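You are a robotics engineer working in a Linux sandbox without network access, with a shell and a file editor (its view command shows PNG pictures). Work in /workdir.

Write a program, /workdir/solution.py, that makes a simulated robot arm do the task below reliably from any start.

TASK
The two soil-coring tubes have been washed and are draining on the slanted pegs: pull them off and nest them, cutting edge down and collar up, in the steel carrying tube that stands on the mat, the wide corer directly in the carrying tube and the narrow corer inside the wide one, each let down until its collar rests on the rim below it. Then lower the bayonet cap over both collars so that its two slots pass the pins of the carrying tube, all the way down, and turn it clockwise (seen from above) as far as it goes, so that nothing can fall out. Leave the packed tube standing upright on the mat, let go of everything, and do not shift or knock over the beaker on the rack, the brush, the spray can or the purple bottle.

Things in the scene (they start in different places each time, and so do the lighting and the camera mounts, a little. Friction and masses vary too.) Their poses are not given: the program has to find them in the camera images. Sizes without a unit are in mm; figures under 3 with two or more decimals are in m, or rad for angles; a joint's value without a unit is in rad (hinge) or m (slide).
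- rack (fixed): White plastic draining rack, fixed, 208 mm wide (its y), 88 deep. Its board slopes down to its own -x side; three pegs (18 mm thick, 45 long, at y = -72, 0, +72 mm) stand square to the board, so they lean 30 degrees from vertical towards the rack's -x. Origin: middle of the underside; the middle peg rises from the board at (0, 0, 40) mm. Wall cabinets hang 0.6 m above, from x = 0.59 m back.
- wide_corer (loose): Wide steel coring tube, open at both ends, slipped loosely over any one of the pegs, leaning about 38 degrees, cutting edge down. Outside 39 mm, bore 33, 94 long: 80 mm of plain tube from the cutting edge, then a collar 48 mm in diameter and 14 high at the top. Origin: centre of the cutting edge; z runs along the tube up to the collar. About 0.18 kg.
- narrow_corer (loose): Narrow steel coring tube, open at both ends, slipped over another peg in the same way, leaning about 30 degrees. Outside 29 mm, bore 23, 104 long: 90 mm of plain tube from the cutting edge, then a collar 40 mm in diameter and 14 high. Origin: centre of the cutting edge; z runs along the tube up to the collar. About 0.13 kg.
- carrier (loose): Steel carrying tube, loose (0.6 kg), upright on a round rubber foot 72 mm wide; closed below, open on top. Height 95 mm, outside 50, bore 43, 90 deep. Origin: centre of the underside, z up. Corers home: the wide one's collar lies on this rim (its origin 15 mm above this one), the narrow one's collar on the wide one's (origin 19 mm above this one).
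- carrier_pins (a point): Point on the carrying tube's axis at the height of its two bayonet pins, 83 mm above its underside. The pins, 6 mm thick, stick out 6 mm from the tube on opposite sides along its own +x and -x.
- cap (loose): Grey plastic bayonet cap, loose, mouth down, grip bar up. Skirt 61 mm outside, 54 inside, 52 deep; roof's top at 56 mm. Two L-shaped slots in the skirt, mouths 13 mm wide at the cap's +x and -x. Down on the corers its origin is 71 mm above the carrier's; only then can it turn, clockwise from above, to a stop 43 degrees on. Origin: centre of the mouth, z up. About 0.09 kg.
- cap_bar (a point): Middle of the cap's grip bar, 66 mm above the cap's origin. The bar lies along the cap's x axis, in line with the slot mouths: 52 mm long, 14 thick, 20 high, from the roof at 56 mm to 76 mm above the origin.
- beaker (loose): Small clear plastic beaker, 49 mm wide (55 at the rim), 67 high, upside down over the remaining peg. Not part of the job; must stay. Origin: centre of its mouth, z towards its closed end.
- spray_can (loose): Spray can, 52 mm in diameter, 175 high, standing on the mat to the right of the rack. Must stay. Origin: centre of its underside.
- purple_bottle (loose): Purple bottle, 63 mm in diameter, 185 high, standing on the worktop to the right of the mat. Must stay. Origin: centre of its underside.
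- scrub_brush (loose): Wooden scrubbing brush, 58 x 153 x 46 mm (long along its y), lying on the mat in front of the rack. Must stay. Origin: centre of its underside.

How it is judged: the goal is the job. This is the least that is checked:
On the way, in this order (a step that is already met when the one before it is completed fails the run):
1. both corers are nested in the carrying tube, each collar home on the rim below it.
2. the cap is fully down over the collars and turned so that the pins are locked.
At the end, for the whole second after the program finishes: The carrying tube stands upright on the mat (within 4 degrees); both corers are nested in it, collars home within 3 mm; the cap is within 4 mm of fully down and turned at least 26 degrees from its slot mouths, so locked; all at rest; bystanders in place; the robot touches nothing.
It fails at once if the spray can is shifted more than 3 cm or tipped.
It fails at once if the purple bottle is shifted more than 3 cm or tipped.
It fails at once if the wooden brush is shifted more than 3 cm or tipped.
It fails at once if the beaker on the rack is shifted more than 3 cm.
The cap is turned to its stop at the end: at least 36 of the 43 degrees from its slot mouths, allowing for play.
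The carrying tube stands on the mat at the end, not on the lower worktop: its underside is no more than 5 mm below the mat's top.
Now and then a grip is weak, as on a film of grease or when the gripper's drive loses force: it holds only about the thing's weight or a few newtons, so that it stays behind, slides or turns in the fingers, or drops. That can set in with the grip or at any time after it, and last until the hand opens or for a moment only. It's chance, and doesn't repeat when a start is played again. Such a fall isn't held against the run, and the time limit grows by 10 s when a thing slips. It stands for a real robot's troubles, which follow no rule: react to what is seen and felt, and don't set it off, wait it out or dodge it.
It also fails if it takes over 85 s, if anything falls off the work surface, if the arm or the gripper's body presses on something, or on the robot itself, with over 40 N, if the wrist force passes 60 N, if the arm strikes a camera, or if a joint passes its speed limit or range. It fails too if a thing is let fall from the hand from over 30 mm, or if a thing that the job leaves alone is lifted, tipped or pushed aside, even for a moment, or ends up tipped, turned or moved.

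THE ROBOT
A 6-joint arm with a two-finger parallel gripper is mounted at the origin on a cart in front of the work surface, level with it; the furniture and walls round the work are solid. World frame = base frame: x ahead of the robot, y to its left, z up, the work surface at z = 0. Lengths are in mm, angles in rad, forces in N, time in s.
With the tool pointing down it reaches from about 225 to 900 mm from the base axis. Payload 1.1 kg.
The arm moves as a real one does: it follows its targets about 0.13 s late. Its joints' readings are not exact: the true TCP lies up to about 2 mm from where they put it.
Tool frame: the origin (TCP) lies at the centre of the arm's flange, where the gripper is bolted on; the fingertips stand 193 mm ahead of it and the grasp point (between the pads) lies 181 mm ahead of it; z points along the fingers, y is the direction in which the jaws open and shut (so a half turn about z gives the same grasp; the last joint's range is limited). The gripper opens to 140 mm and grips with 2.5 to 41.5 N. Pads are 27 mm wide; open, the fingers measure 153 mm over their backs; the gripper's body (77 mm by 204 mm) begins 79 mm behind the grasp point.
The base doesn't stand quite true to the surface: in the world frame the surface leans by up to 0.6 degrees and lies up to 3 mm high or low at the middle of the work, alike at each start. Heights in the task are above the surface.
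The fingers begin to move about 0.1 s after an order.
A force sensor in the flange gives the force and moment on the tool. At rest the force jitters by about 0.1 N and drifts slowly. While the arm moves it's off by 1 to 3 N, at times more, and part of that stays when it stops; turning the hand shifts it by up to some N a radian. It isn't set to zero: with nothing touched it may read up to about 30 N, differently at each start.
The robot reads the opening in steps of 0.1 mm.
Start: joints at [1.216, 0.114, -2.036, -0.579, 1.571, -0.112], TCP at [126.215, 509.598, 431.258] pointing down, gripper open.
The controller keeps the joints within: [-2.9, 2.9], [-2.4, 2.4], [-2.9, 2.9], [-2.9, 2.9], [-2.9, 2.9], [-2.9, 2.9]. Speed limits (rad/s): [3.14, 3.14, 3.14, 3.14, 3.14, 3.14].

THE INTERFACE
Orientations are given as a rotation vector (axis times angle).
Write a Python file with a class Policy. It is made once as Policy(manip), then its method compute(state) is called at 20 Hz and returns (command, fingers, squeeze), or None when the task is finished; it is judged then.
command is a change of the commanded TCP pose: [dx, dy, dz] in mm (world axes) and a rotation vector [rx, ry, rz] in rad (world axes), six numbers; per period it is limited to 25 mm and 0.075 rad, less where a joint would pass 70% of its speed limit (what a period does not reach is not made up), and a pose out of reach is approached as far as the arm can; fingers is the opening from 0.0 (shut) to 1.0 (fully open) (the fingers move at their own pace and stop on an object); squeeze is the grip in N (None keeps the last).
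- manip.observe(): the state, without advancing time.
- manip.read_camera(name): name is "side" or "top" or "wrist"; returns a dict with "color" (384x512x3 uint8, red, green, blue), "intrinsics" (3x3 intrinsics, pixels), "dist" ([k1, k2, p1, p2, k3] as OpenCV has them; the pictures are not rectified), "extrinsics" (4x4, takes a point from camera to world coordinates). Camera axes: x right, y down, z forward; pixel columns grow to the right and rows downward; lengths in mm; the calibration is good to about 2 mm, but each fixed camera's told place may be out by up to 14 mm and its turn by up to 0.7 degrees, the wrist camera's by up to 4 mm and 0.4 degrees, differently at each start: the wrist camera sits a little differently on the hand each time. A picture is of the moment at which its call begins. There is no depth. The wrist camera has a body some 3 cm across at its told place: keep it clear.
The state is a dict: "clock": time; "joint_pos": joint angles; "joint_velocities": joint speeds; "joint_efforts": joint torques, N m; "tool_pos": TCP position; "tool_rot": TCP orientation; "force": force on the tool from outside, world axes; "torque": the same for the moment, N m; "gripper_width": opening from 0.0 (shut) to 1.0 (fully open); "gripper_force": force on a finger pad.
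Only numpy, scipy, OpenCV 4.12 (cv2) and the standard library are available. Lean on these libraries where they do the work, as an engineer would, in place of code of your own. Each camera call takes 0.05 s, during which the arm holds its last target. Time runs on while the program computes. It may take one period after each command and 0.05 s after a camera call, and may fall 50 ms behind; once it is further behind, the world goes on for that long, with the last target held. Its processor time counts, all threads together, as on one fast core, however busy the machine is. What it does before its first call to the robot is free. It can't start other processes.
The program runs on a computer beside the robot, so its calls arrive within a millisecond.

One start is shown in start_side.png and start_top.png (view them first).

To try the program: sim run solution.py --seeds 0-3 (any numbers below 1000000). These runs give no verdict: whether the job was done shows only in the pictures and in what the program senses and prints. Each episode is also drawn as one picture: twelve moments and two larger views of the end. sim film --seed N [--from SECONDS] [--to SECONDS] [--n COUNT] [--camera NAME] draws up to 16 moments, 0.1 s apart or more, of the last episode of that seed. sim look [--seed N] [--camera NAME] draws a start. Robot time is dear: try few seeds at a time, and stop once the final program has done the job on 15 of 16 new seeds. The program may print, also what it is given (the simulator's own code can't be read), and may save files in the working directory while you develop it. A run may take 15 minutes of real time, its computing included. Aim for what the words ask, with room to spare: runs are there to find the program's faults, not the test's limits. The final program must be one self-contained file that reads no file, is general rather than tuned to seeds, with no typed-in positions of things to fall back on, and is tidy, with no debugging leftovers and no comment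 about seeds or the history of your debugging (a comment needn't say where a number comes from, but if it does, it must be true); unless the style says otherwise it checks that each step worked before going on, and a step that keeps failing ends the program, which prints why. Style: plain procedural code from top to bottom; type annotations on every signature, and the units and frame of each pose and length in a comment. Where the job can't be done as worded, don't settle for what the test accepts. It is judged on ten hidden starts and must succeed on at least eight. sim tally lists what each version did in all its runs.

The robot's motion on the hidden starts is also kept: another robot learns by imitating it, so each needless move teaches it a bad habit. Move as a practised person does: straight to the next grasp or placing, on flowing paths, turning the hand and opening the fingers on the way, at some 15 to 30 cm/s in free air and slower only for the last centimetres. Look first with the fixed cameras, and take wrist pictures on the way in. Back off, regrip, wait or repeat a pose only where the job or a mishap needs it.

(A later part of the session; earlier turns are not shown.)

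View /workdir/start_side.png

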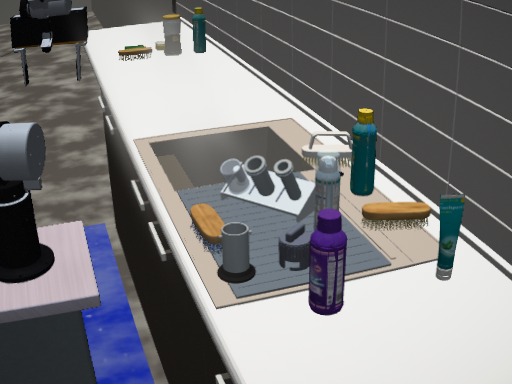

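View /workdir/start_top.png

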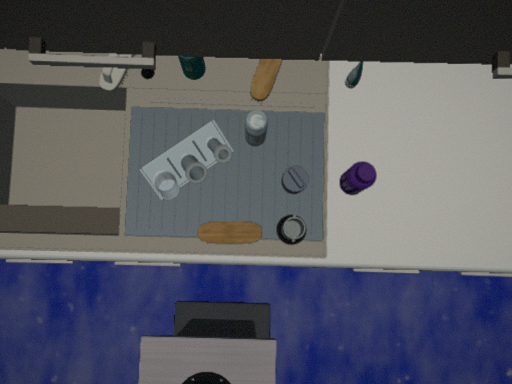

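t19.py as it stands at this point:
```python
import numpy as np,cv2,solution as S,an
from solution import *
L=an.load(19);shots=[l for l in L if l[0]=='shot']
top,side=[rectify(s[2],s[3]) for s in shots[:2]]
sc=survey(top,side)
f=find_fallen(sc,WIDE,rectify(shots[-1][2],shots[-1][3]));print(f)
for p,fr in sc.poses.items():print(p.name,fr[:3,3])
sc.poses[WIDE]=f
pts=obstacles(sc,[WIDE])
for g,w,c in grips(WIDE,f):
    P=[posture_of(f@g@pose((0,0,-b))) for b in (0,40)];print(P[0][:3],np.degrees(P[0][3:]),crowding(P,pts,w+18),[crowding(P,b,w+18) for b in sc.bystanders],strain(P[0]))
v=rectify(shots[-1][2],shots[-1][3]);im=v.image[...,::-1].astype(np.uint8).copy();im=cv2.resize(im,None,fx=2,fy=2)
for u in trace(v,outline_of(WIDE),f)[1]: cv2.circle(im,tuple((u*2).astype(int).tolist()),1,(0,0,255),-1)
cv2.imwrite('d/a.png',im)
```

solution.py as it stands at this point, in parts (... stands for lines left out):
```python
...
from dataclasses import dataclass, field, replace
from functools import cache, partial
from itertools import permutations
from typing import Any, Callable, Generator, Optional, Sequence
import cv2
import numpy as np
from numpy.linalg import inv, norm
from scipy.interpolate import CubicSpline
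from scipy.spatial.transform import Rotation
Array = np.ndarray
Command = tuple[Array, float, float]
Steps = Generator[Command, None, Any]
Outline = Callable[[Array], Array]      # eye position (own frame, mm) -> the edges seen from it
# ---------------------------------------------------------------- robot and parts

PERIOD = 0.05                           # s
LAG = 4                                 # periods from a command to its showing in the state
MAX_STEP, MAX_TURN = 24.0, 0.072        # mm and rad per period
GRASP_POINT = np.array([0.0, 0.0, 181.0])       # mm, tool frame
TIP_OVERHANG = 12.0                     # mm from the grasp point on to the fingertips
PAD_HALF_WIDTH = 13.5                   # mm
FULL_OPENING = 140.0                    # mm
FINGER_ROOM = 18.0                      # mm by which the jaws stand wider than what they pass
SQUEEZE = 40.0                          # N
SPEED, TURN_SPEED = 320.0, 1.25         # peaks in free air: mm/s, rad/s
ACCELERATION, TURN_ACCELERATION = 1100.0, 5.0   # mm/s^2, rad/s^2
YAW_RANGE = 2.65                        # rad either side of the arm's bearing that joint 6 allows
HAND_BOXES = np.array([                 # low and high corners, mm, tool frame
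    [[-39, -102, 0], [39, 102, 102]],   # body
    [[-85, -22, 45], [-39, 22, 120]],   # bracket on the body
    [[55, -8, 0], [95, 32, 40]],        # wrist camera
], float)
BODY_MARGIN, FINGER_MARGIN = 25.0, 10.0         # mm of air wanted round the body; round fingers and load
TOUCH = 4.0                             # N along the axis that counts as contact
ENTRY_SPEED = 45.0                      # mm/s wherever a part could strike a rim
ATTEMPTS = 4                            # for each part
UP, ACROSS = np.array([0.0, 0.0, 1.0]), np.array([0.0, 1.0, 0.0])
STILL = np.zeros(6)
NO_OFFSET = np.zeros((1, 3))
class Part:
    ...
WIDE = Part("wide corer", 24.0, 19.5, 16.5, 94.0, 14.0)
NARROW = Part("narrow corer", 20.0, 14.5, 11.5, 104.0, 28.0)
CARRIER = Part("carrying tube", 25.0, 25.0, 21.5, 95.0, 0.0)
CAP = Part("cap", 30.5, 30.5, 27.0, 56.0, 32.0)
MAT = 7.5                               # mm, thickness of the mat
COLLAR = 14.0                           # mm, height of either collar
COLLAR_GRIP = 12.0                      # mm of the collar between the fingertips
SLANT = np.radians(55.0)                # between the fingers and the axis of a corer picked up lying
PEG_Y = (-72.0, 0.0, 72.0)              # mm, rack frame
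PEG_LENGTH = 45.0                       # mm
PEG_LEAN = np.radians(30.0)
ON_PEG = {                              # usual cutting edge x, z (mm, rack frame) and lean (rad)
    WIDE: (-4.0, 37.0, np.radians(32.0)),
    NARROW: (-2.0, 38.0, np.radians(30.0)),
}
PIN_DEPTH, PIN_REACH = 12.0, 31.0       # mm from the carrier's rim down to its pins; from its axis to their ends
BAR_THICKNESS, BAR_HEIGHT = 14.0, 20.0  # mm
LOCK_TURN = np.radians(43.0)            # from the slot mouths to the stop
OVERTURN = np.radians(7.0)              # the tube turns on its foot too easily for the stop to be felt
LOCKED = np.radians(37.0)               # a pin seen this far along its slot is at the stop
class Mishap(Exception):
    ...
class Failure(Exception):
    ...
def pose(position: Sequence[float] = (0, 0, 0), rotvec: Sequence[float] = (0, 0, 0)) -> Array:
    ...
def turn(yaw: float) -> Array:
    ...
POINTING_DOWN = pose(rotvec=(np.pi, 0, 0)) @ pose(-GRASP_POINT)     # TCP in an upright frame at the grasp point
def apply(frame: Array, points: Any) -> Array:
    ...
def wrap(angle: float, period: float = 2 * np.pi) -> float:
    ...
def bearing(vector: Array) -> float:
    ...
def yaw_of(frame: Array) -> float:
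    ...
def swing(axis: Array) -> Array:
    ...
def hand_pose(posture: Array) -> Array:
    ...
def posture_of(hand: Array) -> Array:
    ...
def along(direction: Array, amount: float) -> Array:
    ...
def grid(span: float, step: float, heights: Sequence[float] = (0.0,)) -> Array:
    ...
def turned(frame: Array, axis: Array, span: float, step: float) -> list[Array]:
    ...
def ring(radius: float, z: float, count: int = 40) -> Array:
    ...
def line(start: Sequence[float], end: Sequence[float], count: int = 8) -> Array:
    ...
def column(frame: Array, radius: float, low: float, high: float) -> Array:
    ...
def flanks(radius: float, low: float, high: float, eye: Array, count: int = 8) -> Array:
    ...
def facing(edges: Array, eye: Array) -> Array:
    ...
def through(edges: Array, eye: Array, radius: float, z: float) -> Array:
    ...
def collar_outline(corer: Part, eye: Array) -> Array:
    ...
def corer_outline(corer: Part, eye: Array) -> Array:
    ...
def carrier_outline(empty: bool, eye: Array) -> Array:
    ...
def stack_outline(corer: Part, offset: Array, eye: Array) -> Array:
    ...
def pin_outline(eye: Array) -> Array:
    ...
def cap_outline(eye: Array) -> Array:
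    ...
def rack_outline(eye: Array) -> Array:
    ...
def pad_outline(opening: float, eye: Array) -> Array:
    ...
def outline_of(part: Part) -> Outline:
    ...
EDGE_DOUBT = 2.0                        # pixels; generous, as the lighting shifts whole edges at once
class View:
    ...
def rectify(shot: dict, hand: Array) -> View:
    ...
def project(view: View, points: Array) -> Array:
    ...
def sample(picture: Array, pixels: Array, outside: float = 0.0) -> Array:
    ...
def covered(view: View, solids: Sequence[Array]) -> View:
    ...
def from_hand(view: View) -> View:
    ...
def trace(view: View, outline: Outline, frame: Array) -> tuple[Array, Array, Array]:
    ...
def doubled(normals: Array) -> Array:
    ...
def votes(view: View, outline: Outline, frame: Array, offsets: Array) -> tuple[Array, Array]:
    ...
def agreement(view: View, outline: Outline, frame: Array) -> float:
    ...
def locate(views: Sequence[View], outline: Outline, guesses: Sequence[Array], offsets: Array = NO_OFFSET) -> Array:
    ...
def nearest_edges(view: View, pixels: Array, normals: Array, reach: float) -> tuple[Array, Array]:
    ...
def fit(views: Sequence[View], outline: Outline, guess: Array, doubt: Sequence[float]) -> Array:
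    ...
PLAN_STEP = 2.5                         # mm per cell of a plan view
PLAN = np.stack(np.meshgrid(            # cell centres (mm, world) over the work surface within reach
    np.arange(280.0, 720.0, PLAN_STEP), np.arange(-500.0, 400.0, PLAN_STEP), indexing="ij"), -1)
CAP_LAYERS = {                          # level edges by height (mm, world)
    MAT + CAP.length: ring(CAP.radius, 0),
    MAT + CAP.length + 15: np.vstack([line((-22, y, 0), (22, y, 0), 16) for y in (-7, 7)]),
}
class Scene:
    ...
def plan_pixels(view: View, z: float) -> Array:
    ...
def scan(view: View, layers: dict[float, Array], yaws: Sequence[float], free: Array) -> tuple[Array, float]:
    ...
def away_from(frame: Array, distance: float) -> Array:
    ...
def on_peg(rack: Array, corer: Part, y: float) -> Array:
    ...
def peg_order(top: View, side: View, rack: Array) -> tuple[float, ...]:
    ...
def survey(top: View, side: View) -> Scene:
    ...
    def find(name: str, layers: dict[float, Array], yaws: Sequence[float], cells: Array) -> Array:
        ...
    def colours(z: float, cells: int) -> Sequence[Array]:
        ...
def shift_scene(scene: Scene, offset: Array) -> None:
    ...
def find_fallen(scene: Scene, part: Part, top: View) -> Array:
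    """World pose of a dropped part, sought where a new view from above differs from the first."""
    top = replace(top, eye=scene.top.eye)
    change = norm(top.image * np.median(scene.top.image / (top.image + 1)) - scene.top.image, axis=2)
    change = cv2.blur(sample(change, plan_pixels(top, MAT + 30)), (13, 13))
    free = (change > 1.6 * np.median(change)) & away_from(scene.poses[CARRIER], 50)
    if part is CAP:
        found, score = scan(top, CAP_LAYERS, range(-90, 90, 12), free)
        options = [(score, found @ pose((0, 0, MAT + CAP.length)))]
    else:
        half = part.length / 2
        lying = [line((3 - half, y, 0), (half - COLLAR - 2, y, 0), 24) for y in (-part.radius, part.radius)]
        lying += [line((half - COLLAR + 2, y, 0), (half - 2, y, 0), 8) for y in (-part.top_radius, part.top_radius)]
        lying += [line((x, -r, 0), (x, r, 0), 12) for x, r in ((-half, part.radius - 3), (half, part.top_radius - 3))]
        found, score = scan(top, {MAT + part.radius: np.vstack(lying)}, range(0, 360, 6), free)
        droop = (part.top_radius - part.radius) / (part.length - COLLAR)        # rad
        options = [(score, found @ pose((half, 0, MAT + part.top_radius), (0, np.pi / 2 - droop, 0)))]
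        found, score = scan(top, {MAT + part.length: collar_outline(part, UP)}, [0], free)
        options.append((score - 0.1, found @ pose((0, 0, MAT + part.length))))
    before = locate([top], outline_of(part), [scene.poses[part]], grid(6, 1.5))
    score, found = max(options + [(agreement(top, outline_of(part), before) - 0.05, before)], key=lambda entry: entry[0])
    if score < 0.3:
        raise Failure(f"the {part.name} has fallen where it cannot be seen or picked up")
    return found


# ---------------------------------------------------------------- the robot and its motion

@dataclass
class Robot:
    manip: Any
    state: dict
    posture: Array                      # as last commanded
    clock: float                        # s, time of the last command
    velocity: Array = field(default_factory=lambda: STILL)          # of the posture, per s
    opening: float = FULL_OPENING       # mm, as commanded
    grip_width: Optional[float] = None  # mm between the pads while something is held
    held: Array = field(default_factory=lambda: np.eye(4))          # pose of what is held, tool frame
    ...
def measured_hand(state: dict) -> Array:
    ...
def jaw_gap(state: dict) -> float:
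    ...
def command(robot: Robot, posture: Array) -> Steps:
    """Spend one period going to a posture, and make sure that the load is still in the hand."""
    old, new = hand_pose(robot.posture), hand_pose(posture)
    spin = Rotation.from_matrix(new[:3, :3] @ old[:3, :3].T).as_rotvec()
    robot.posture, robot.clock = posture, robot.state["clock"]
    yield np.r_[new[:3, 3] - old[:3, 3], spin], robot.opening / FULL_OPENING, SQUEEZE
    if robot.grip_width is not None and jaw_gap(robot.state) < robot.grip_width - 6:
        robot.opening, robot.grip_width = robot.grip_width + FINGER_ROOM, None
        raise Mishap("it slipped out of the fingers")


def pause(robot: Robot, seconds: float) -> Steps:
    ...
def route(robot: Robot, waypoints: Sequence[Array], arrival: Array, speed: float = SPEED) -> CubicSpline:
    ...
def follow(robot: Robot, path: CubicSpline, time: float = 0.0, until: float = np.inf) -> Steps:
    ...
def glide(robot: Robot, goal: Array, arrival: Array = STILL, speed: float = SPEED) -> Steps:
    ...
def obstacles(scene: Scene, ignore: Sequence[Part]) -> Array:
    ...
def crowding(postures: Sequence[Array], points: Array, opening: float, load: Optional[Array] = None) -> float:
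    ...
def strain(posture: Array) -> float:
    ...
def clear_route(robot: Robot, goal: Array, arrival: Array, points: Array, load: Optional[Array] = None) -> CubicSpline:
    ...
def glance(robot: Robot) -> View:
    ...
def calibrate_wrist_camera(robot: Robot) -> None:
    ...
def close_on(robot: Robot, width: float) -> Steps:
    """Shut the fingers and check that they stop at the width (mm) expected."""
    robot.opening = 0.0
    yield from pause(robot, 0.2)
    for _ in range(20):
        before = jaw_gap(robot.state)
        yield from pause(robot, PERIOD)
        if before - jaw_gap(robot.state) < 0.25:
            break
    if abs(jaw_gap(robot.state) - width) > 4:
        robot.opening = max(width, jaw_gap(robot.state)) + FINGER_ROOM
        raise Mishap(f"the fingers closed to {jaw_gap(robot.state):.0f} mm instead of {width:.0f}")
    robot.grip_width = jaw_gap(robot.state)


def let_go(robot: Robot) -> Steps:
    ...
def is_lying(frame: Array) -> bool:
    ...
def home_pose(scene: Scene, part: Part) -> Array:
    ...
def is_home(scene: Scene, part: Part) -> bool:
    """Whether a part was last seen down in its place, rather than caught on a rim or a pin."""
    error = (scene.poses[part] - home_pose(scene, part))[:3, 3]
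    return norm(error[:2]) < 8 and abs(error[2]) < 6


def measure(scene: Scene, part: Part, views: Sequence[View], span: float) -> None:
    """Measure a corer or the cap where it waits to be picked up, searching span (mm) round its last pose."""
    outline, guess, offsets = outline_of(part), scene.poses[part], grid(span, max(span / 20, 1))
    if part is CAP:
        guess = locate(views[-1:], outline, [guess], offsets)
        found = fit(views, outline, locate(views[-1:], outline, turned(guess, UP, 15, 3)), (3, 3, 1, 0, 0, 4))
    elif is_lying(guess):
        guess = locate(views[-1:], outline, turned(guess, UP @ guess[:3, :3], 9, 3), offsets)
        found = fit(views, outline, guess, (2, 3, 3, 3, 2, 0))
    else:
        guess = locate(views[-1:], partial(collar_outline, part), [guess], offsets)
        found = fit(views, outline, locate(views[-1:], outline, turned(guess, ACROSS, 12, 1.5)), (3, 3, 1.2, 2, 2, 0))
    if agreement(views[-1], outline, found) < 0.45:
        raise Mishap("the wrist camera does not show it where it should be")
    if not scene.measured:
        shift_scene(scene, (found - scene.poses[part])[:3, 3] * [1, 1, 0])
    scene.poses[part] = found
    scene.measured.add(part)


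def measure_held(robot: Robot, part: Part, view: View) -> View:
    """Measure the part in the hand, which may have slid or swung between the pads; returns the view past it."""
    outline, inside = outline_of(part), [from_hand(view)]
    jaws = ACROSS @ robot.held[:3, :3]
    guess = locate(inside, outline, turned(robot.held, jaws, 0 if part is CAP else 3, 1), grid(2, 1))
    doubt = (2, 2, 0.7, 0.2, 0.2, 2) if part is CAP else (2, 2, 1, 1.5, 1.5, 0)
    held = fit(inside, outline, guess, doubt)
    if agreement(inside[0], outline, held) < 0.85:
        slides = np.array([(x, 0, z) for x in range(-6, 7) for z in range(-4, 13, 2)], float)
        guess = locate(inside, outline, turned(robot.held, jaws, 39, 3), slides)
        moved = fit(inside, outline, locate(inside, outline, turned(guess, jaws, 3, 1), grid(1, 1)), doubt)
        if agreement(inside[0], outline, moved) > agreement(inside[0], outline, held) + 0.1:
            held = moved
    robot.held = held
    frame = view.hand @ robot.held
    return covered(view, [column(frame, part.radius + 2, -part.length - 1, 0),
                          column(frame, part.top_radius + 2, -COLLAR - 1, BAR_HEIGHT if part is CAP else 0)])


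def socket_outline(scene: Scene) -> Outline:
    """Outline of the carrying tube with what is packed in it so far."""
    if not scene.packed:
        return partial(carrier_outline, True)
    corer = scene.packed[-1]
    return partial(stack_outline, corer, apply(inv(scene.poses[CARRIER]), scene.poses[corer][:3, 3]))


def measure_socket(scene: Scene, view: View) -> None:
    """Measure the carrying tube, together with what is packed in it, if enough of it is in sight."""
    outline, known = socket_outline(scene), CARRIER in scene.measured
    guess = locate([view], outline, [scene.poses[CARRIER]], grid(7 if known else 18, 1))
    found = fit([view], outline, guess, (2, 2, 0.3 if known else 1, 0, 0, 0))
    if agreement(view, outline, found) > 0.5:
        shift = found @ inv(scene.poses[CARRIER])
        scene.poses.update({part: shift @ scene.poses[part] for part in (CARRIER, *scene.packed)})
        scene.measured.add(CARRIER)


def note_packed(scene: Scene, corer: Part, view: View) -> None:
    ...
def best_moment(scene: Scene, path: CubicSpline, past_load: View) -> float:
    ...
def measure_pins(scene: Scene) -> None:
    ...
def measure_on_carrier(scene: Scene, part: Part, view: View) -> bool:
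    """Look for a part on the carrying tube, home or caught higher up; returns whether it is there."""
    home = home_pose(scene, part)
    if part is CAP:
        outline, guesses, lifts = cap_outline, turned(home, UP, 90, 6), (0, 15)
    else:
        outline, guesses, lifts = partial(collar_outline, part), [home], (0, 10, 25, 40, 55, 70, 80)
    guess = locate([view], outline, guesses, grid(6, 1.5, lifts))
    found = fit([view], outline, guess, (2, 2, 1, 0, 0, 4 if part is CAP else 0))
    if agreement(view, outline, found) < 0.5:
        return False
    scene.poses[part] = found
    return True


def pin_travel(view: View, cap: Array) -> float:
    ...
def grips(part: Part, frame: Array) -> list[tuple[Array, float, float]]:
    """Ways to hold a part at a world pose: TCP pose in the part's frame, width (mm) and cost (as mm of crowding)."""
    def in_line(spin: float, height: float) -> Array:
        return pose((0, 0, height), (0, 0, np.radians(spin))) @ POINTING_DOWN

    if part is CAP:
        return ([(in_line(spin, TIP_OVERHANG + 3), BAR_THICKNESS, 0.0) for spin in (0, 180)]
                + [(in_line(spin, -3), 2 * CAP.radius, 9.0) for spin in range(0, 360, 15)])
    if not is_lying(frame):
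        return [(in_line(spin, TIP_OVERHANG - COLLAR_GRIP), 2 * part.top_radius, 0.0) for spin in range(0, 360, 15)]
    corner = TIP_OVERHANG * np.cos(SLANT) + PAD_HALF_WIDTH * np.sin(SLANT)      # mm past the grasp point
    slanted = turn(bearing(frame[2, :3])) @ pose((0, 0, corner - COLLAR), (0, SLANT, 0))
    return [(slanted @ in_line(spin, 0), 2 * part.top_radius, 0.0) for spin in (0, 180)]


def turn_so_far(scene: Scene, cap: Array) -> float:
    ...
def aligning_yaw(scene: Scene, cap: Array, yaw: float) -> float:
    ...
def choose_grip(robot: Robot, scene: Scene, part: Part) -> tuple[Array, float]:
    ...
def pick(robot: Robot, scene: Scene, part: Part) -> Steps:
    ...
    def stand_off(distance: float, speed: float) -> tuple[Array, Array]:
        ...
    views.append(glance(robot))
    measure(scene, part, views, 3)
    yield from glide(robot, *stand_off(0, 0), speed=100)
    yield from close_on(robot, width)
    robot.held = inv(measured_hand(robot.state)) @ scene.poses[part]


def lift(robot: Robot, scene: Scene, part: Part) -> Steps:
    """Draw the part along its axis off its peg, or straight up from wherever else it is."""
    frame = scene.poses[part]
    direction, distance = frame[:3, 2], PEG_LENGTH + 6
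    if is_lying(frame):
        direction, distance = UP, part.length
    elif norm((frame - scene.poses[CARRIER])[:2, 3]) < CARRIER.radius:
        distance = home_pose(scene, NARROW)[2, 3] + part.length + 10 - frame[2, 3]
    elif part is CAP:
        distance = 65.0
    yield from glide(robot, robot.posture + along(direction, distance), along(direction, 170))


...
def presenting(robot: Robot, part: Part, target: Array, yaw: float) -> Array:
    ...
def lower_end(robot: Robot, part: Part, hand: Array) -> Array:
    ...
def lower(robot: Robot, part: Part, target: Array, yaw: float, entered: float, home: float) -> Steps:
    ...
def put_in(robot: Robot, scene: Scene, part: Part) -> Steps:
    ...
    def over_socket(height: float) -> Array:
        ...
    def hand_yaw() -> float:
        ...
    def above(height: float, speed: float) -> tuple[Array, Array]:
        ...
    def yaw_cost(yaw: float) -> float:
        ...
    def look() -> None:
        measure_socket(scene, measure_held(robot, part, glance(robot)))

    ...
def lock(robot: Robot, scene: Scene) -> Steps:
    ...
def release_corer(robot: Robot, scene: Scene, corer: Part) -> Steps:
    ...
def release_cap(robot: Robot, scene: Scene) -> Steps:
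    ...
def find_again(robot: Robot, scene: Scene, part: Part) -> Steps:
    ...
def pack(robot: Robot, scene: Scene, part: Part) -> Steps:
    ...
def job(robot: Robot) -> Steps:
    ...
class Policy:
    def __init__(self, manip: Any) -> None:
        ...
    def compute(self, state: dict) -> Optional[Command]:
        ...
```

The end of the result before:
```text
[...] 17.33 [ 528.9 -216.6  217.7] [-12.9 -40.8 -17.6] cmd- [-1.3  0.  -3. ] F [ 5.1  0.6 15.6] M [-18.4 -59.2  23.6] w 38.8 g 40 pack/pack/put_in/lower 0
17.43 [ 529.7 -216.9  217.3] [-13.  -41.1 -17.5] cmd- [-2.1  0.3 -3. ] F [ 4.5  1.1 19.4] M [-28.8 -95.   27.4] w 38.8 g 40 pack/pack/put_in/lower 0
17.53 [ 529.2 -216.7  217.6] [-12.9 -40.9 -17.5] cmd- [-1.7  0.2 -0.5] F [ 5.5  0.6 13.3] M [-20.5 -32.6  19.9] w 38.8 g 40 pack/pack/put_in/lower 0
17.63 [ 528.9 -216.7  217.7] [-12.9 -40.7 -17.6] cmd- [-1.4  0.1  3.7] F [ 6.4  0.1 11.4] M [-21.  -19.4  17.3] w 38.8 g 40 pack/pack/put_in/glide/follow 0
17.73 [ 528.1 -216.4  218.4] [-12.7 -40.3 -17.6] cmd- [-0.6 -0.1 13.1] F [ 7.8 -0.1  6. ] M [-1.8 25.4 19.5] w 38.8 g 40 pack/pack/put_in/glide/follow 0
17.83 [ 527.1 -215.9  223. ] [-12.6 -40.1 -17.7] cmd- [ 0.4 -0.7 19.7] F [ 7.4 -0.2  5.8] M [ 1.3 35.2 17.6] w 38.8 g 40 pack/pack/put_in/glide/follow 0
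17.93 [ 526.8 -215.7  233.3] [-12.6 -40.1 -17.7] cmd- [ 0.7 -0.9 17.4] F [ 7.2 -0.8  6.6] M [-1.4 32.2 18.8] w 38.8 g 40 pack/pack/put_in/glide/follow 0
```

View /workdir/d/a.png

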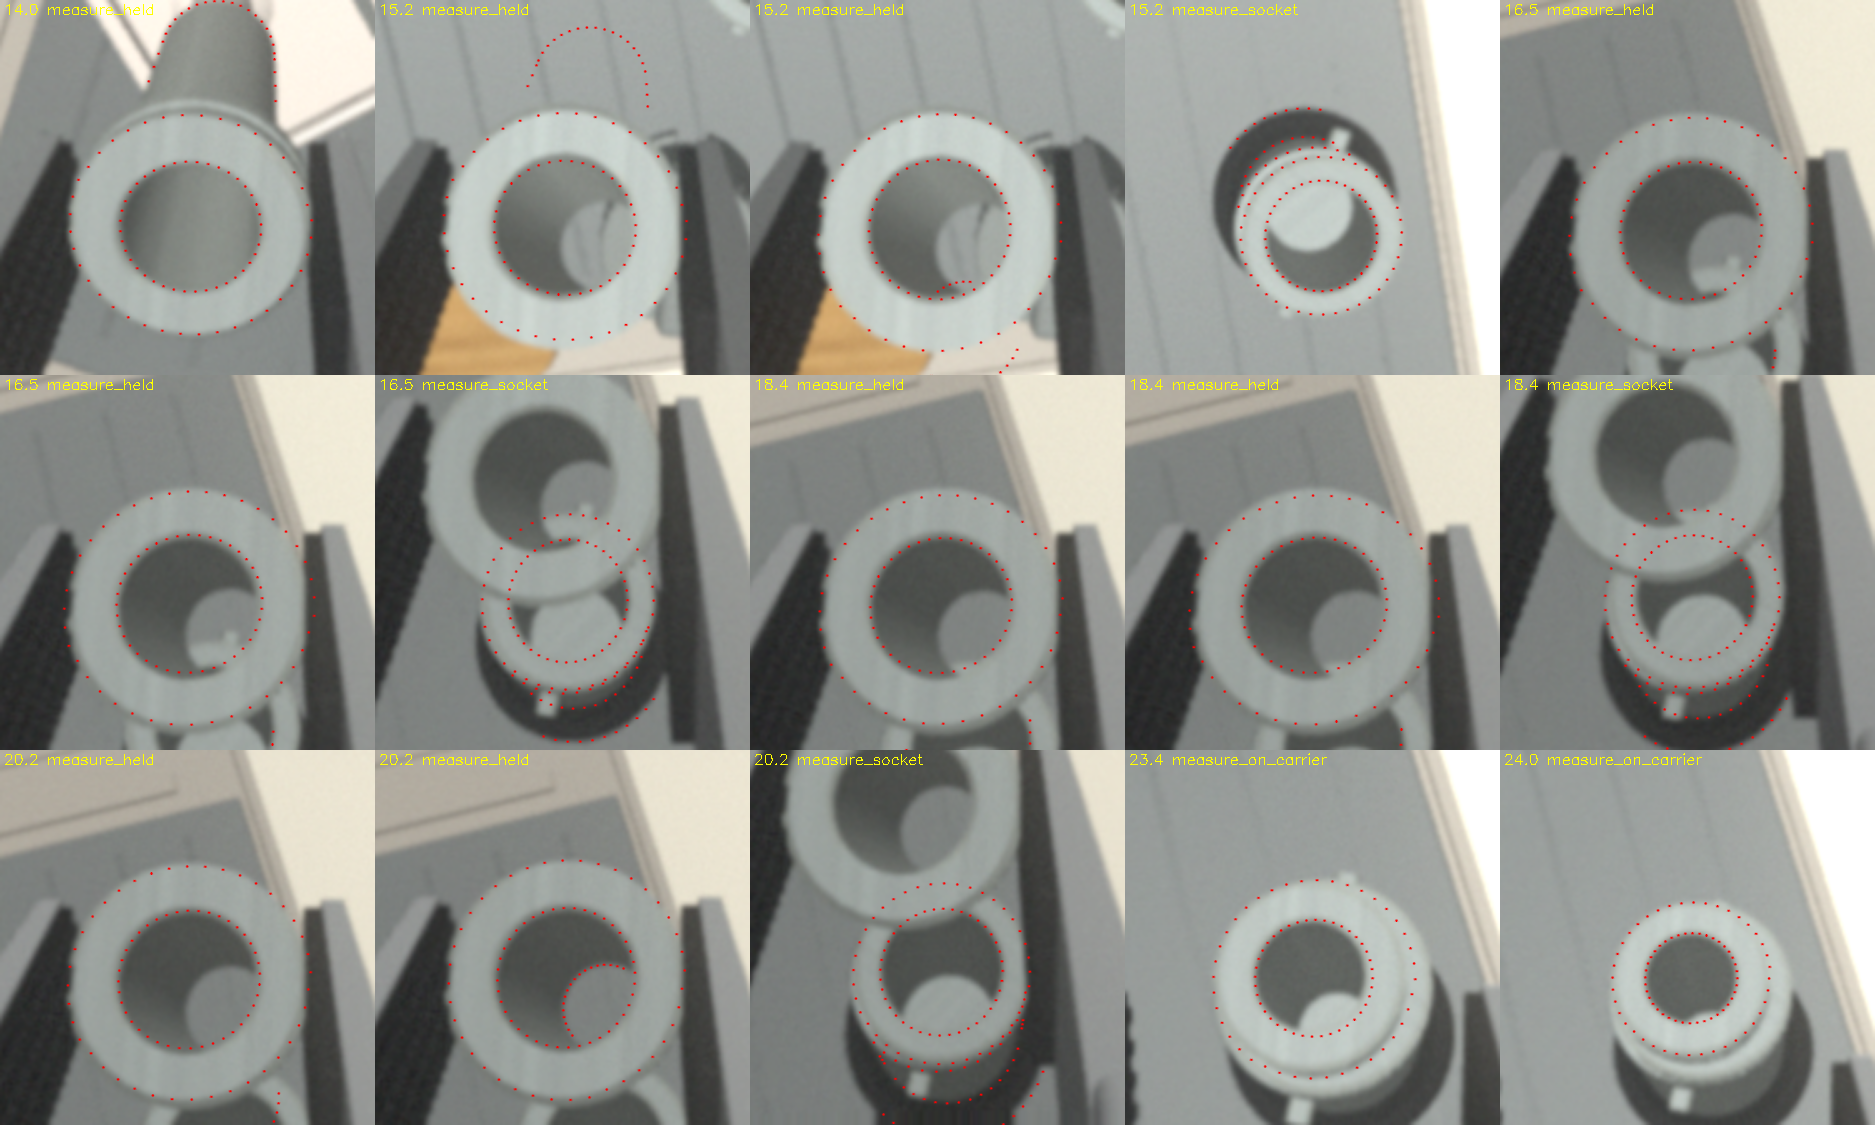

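```bash
cd /workdir && cp solution.py v9.py && python3 - <<'P'
s=open('solution.py').read()
def rep(a,b):
    global s
    assert s.count(a)==1,(s.count(a),a)
    s=s.replace(a,b)
rep('''SQUEEZE = 40.0                          # N
''','''SQUEEZE, LIGHT_SQUEEZE = 40.0, 3.0      # N: to hold a part fast; to let it swivel between the pads
''')
rep('''SLANT = np.radians(55.0)                # between the fingers and the axis of a corer picked up lying
''','')
rep('''    opening: float = FULL_OPENING       # mm, as commanded
''','''    opening: float = FULL_OPENING       # mm, as commanded
    squeeze: float = SQUEEZE            # N, as commanded
''')
rep("robot.opening / FULL_OPENING, SQUEEZE\n","robot.opening / FULL_OPENING, robot.squeeze\n")
rep('''    robot.opening = 0.0
    yield from pause(robot, 0.2)''','''    robot.opening, robot.squeeze = 0.0, SQUEEZE
    yield from pause(robot, 0.2)''')
rep("return norm(error[:2]) < 8 and abs(error[2]) < 6","return norm(error[:2]) < CARRIER.radius and abs(error[2]) < 6")
rep("found = fit(views, outline, guess, (2, 3, 3, 3, 2, 0))","found = fit(views, outline, guess, (5, 3, 3, 3, 2, 0))")
rep('''        guess = locate(inside, outline, turned(robot.held, jaws, 39, 3), slides)
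        moved = fit(inside, outline, locate(inside, outline, turned(guess, jaws, 3, 1), grid(1, 1)), doubt)
        if agreement(inside[0], outline, moved) > agreement(inside[0], outline, held) + 0.1:
''','''        top = outline if part is CAP else partial(collar_outline, part)
        guess = fit(inside, top, locate(inside, top, turned(robot.held, jaws, 40, 5), slides), doubt)
        moved = fit(inside, outline, locate(inside, outline, turned(guess, jaws, 20, 1)), doubt)
        if agreement(inside[0], outline, moved) > agreement(inside[0], outline, held) + 0.1:
''')
rep('''        outline, guesses, lifts = cap_outline, turned(home, UP, 90, 6), (0, 15)
    else:
        outline, guesses, lifts = partial(collar_outline, part), [home], (0, 10, 25, 40, 55, 70, 80)
    guess = locate([view], outline, guesses, grid(6, 1.5, lifts))
    found = fit([view], outline, guess, (2, 2, 1, 0, 0, 4 if part is CAP else 0))
    if agreement(view, outline, found) < 0.5:
        return False
    scene.poses[part] = found
    return True
''','''        outline, guesses, caught = cap_outline, turned(home, UP, 90, 6), (15,)
    else:
        outline, guesses, caught = partial(collar_outline, part), [home], (10, 25, 40, 55, 70, 80)
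    options = []
    for lifts, bias in (((0,), 0.1), (caught, 0.0)):        # mm over home
        guess = locate([view], outline, guesses, grid(9, 1.5, lifts))
        found = fit([view], outline, guess, (2, 2, 1, 0, 0, 4 if part is CAP else 0))
        options.append((agreement(view, outline, found) + bias, found))
    found = max(options, key=lambda option: option[0])[1]
    if agreement(view, outline, found) < 0.5:
        return False
    scene.poses[part] = found
    if part is CAP and is_home(scene, CAP):
        shift_socket(scene, pose((found - home)[:3, 3] * [1, 1, 0]))
    return True
''')
rep('''def measure_socket(scene''','''def shift_socket(scene: Scene, shift: Array) -> None:
    """Move the carrying tube and what is packed in it by a shift (a pose in the world frame)."""
    scene.poses.update({part: shift @ scene.poses[part] for part in (CARRIER, *scene.packed)})


def measure_socket(scene''')
rep('''        shift = found @ inv(scene.poses[CARRIER])
        scene.poses.update({part: shift @ scene.poses[part] for part in (CARRIER, *scene.packed)})
''','''        shift_socket(scene, found @ inv(scene.poses[CARRIER]))
''')
rep('''    corner = TIP_OVERHANG * np.cos(SLANT) + PAD_HALF_WIDTH * np.sin(SLANT)      # mm past the grasp point
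    slanted = turn(bearing(frame[2, :3])) @ pose((0, 0, corner - COLLAR), (0, SLANT, 0))
    return [(slanted @ in_line(spin, 0), 2 * part.top_radius, 0.0) for spin in (0, 180)]
''','''    over_collar = inv(frame) @ pose(apply(frame, (0, 0, -COLLAR / 2))) @ turn(bearing(frame[:, 2]))
    return [(over_collar @ in_line(spin, 0), 2 * part.top_radius, 0.0) for spin in (0, 180)]
''')
rep('''PAD_HALF_WIDTH = 13.5                   # mm
''','')
rep('''def lift(robot''','''def stand_up(robot: Robot, corer: Part, axis: Array) -> Steps:
    """Swing a corer that lies along an axis (world) up about its cutting edge, held so lightly that it ends up hanging."""
    reach = corer.length - COLLAR / 2                   # mm from the cutting edge to the pads
    arc = [robot.posture + along(axis * (np.cos(angle) - 1) + UP * np.sin(angle), reach)
           for angle in np.radians((30, 60, 90))]
    robot.squeeze = LIGHT_SQUEEZE
    yield from pause(robot, 2 * PERIOD)
    yield from follow(robot, route(robot, arc, STILL, speed=130))
    yield from pause(robot, 0.4)
    robot.squeeze = SQUEEZE
    robot.held = inv(POINTING_DOWN) @ pose((0, 0, COLLAR / 2))


def lift(robot''')
rep('''        direction, distance = UP, part.length
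''','''        yield from stand_up(robot, part, direction)
        direction, distance = UP, 80.0
''')
open('solution.py','w').write(s)
P
cat > t16.py <<'P'
import numpy as np,sys,time,an,solution as S,v9
from solution import *
# replay in-hand and on-carrier fits with the logged views
for seed in map(int,sys.argv[1:]):
    L=an.load(seed);shots={l[1]:l for l in L if l[0]=='shot'};seen=set();last=None;part=None;out=[]
    for l in L:
        if l[0]=='grip': part={p.name:p for p in (WIDE,NARROW,CAP)}[l[1]];held=None
        if l[0]=='fit' and l[1]=='measure_held' and l[5][-1][0] not in seen:
            i,eye,e=l[5][-1];seen.add(i);v=rectify(shots[i][2],shots[i][3]);v.eye=v.hand@eye
            half=jaw_gap(shots[i][4])/2
            v=covered(v,[apply(v.hand,[(x,s*(half+y),z) for x in(-15,15) for y,z in((-1,194),(8,194),(-1,95),(16,95))]) for s in(-1,1)])
            if held is None: held=l[3]
            r=Robot(None,None,None,0,held=held);t=time.process_time();measure_held(r,part,v);t=time.process_time()-t;held=r.held
            out.append('%s %.1f: %.1f %.1f z%.0f (%.2f) %dms'%(part.name[0],l[2],*np.degrees(np.arcsin(held[:2,2])),held[2,3],agreement(from_hand(v),outline_of(part),held),t*1000))
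    print(seed,' | '.join(out))
P
python3 t16.py 16 18 10 11 12 13 14 15 3 8; python3 t19.py | tail -2
```

```text
16 w 6.1: 1.1 -0.1 z182 (0.91) 12ms | w 6.8: 20.7 -0.6 z185 (0.88) 42ms | w 8.1: 14.6 -0.7 z184 (0.80) 36ms | n 14.0: 0.8 -0.0 z182 (0.92) 8ms | n 15.2: 39.1 0.1 z182 (0.77) 40ms | n 16.5: 42.2 -0.1 z182 (0.70) 35ms | n 18.4: 29.4 -1.9 z186 (0.86) 37ms | n 20.2: 29.5 -2.0 z186 (0.88) 7ms | c 26.5: 0.2 0.0 z197 (0.92) 5ms | c 27.1: 0.2 0.1 z197 (0.91) 4ms | c 27.7: 0.2 0.1 z197 (0.75) 29ms
18 w 5.9: -16.0 -0.0 z194 (0.43) 36ms | w 9.4: 0.7 -0.2 z181 (0.95) 8ms | w 10.3: 0.4 -0.2 z181 (0.95) 8ms | w 10.9: 0.3 -0.1 z181 (0.90) 8ms | n 16.6: 0.4 0.1 z182 (0.94) 8ms | n 18.0: 0.2 0.1 z181 (0.98) 9ms | n 18.6: 0.2 0.1 z181 (0.86) 7ms | c 23.9: 21.1 0.0 z191 (0.45) 32ms | c 26.9: 0.1 0.1 z179 (0.93) 4ms | c 27.4: 0.1 0.1 z179 (0.95) 4ms | c 28.1: 0.2 0.1 z179 (0.89) 3ms
10 w 5.0: 0.6 -0.0 z182 (0.96) 7ms | w 6.2: 0.4 0.0 z181 (0.97) 8ms | w 6.7: 0.4 0.1 z181 (0.91) 8ms | n 11.8: 0.6 -0.2 z182 (0.94) 7ms | n 12.7: 0.5 -0.2 z182 (0.96) 8ms | n 13.2: 0.4 -0.1 z181 (0.89) 8ms | c 18.4: 0.1 0.1 z179 (0.91) 3ms | c 19.0: 0.1 0.1 z179 (0.93) 3ms | c 19.6: 0.1 0.2 z178 (0.89) 5ms
11 w 4.8: 0.6 0.6 z182 (0.79) 40ms | w 6.9: 0.1 0.3 z182 (0.90) 9ms | w 7.4: -0.0 0.4 z181 (0.93) 9ms | n 13.1: 0.3 0.0 z182 (0.77) 41ms | n 14.2: 0.2 0.2 z182 (0.90) 6ms | n 14.7: 0.2 0.2 z181 (0.91) 7ms | c 19.8: 0.3 0.0 z196 (0.87) 3ms | c 20.4: 0.3 0.0 z196 (0.80) 27ms | c 21.0: 0.3 0.0 z196 (0.74) 32ms
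12 w 5.6: 0.8 0.2 z182 (0.94) 7ms | w 6.4: 0.4 0.1 z182 (0.96) 8ms | w 7.0: 0.3 0.2 z182 (0.89) 9ms | n 12.5: 0.4 0.1 z182 (0.92) 8ms | n 13.8: 0.1 0.1 z182 (0.95) 8ms | n 14.2: 0.1 0.1 z182 (0.86) 7ms | c 19.4: 0.1 0.0 z179 (0.85) 28ms | c 20.3: 0.1 0.0 z179 (0.89) 5ms | c 20.8: 0.1 0.0 z179 (0.87) 5ms
13 w 5.8: 0.7 0.2 z182 (0.94) 10ms | w 6.9: 0.4 0.2 z182 (0.97) 9ms | w 7.4: 0.4 0.2 z182 (0.89) 7ms | n 12.9: 0.5 -0.1 z182 (0.93) 8ms | n 14.0: 0.3 -0.1 z182 (0.97) 10ms | n 14.5: 0.3 0.0 z182 (0.86) 8ms | c 20.0: 0.1 0.1 z198 (0.89) 4ms | c 20.6: 0.1 0.1 z198 (0.92) 5ms | c 21.1: 0.2 0.1 z198 (0.86) 4ms
14 w 5.2: 0.7 0.1 z182 (0.95) 7ms | w 6.1: 0.4 0.2 z182 (0.95) 9ms | w 6.6: 0.4 0.2 z181 (0.91) 8ms | n 11.7: 0.4 -0.0 z182 (0.94) 8ms | n 12.5: 0.6 0.1 z181 (0.96) 8ms | n 13.0: 0.6 0.2 z181 (0.88) 9ms | c 18.9: 0.1 0.0 z179 (0.97) 4ms | c 19.2: 0.2 0.0 z179 (0.95) 3ms | c 20.1: 0.2 0.0 z178 (0.94) 4ms
15 w 5.7: 0.4 0.3 z182 (0.93) 8ms | w 6.5: 0.1 0.3 z182 (0.95) 7ms | w 7.0: 0.1 0.3 z182 (0.89) 7ms | n 12.2: 0.4 -0.1 z182 (0.91) 7ms | n 13.1: 0.1 -0.1 z182 (0.97) 7ms | n 13.6: -0.0 -0.1 z182 (0.86) 8ms | c 18.7: 0.2 0.1 z198 (0.85) 4ms | c 19.6: 0.2 0.1 z198 (0.86) 4ms | c 20.1: 0.3 0.2 z198 (0.76) 32ms
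3 w 5.6: 0.9 -0.3 z182 (0.94) 8ms | w 7.6: 0.3 -0.3 z182 (0.97) 7ms | w 8.3: 0.4 -0.3 z182 (0.89) 9ms | n 13.3: 0.4 -0.7 z182 (0.95) 8ms | n 14.0: 0.6 -0.6 z182 (0.97) 8ms | n 14.6: 0.6 -0.5 z182 (0.87) 7ms | c 19.6: 1.2 0.0 z197 (0.90) 4ms | c 20.3: 1.1 0.0 z197 (0.91) 3ms | c 20.9: 1.1 -0.0 z197 (0.87) 4ms
8 w 5.9: 1.4 0.4 z182 (0.93) 8ms | w 6.6: 4.7 0.3 z181 (0.96) 8ms | w 7.2: 5.1 0.3 z181 (0.91) 9ms | n 12.3: 0.4 0.4 z182 (0.94) 9ms | n 13.2: 0.3 0.4 z182 (0.96) 8ms | n 13.8: 0.2 0.4 z182 (0.91) 9ms | c 20.2: 0.2 0.1 z197 (0.90) 5ms | c 20.8: 0.2 0.1 z197 (0.93) 5ms | c 21.4: 0.3 0.1 z198 (0.83) 33ms
[ 457.4 -249.4   31.1] [-0. -0. 72.] 39.20527553396106 [39.20527553396106, 33.090662054548034, 0.0, 0.0, 0.0, 0.0] 4.3898578533381505
[ 457.4 -249.4   31.1] [   0.    0. -108.] 39.20527553396106 [39.20527553396106, 33.09066205454815, 0.0, 0.0, 0.0, 0.0] 3.464123780636332
```

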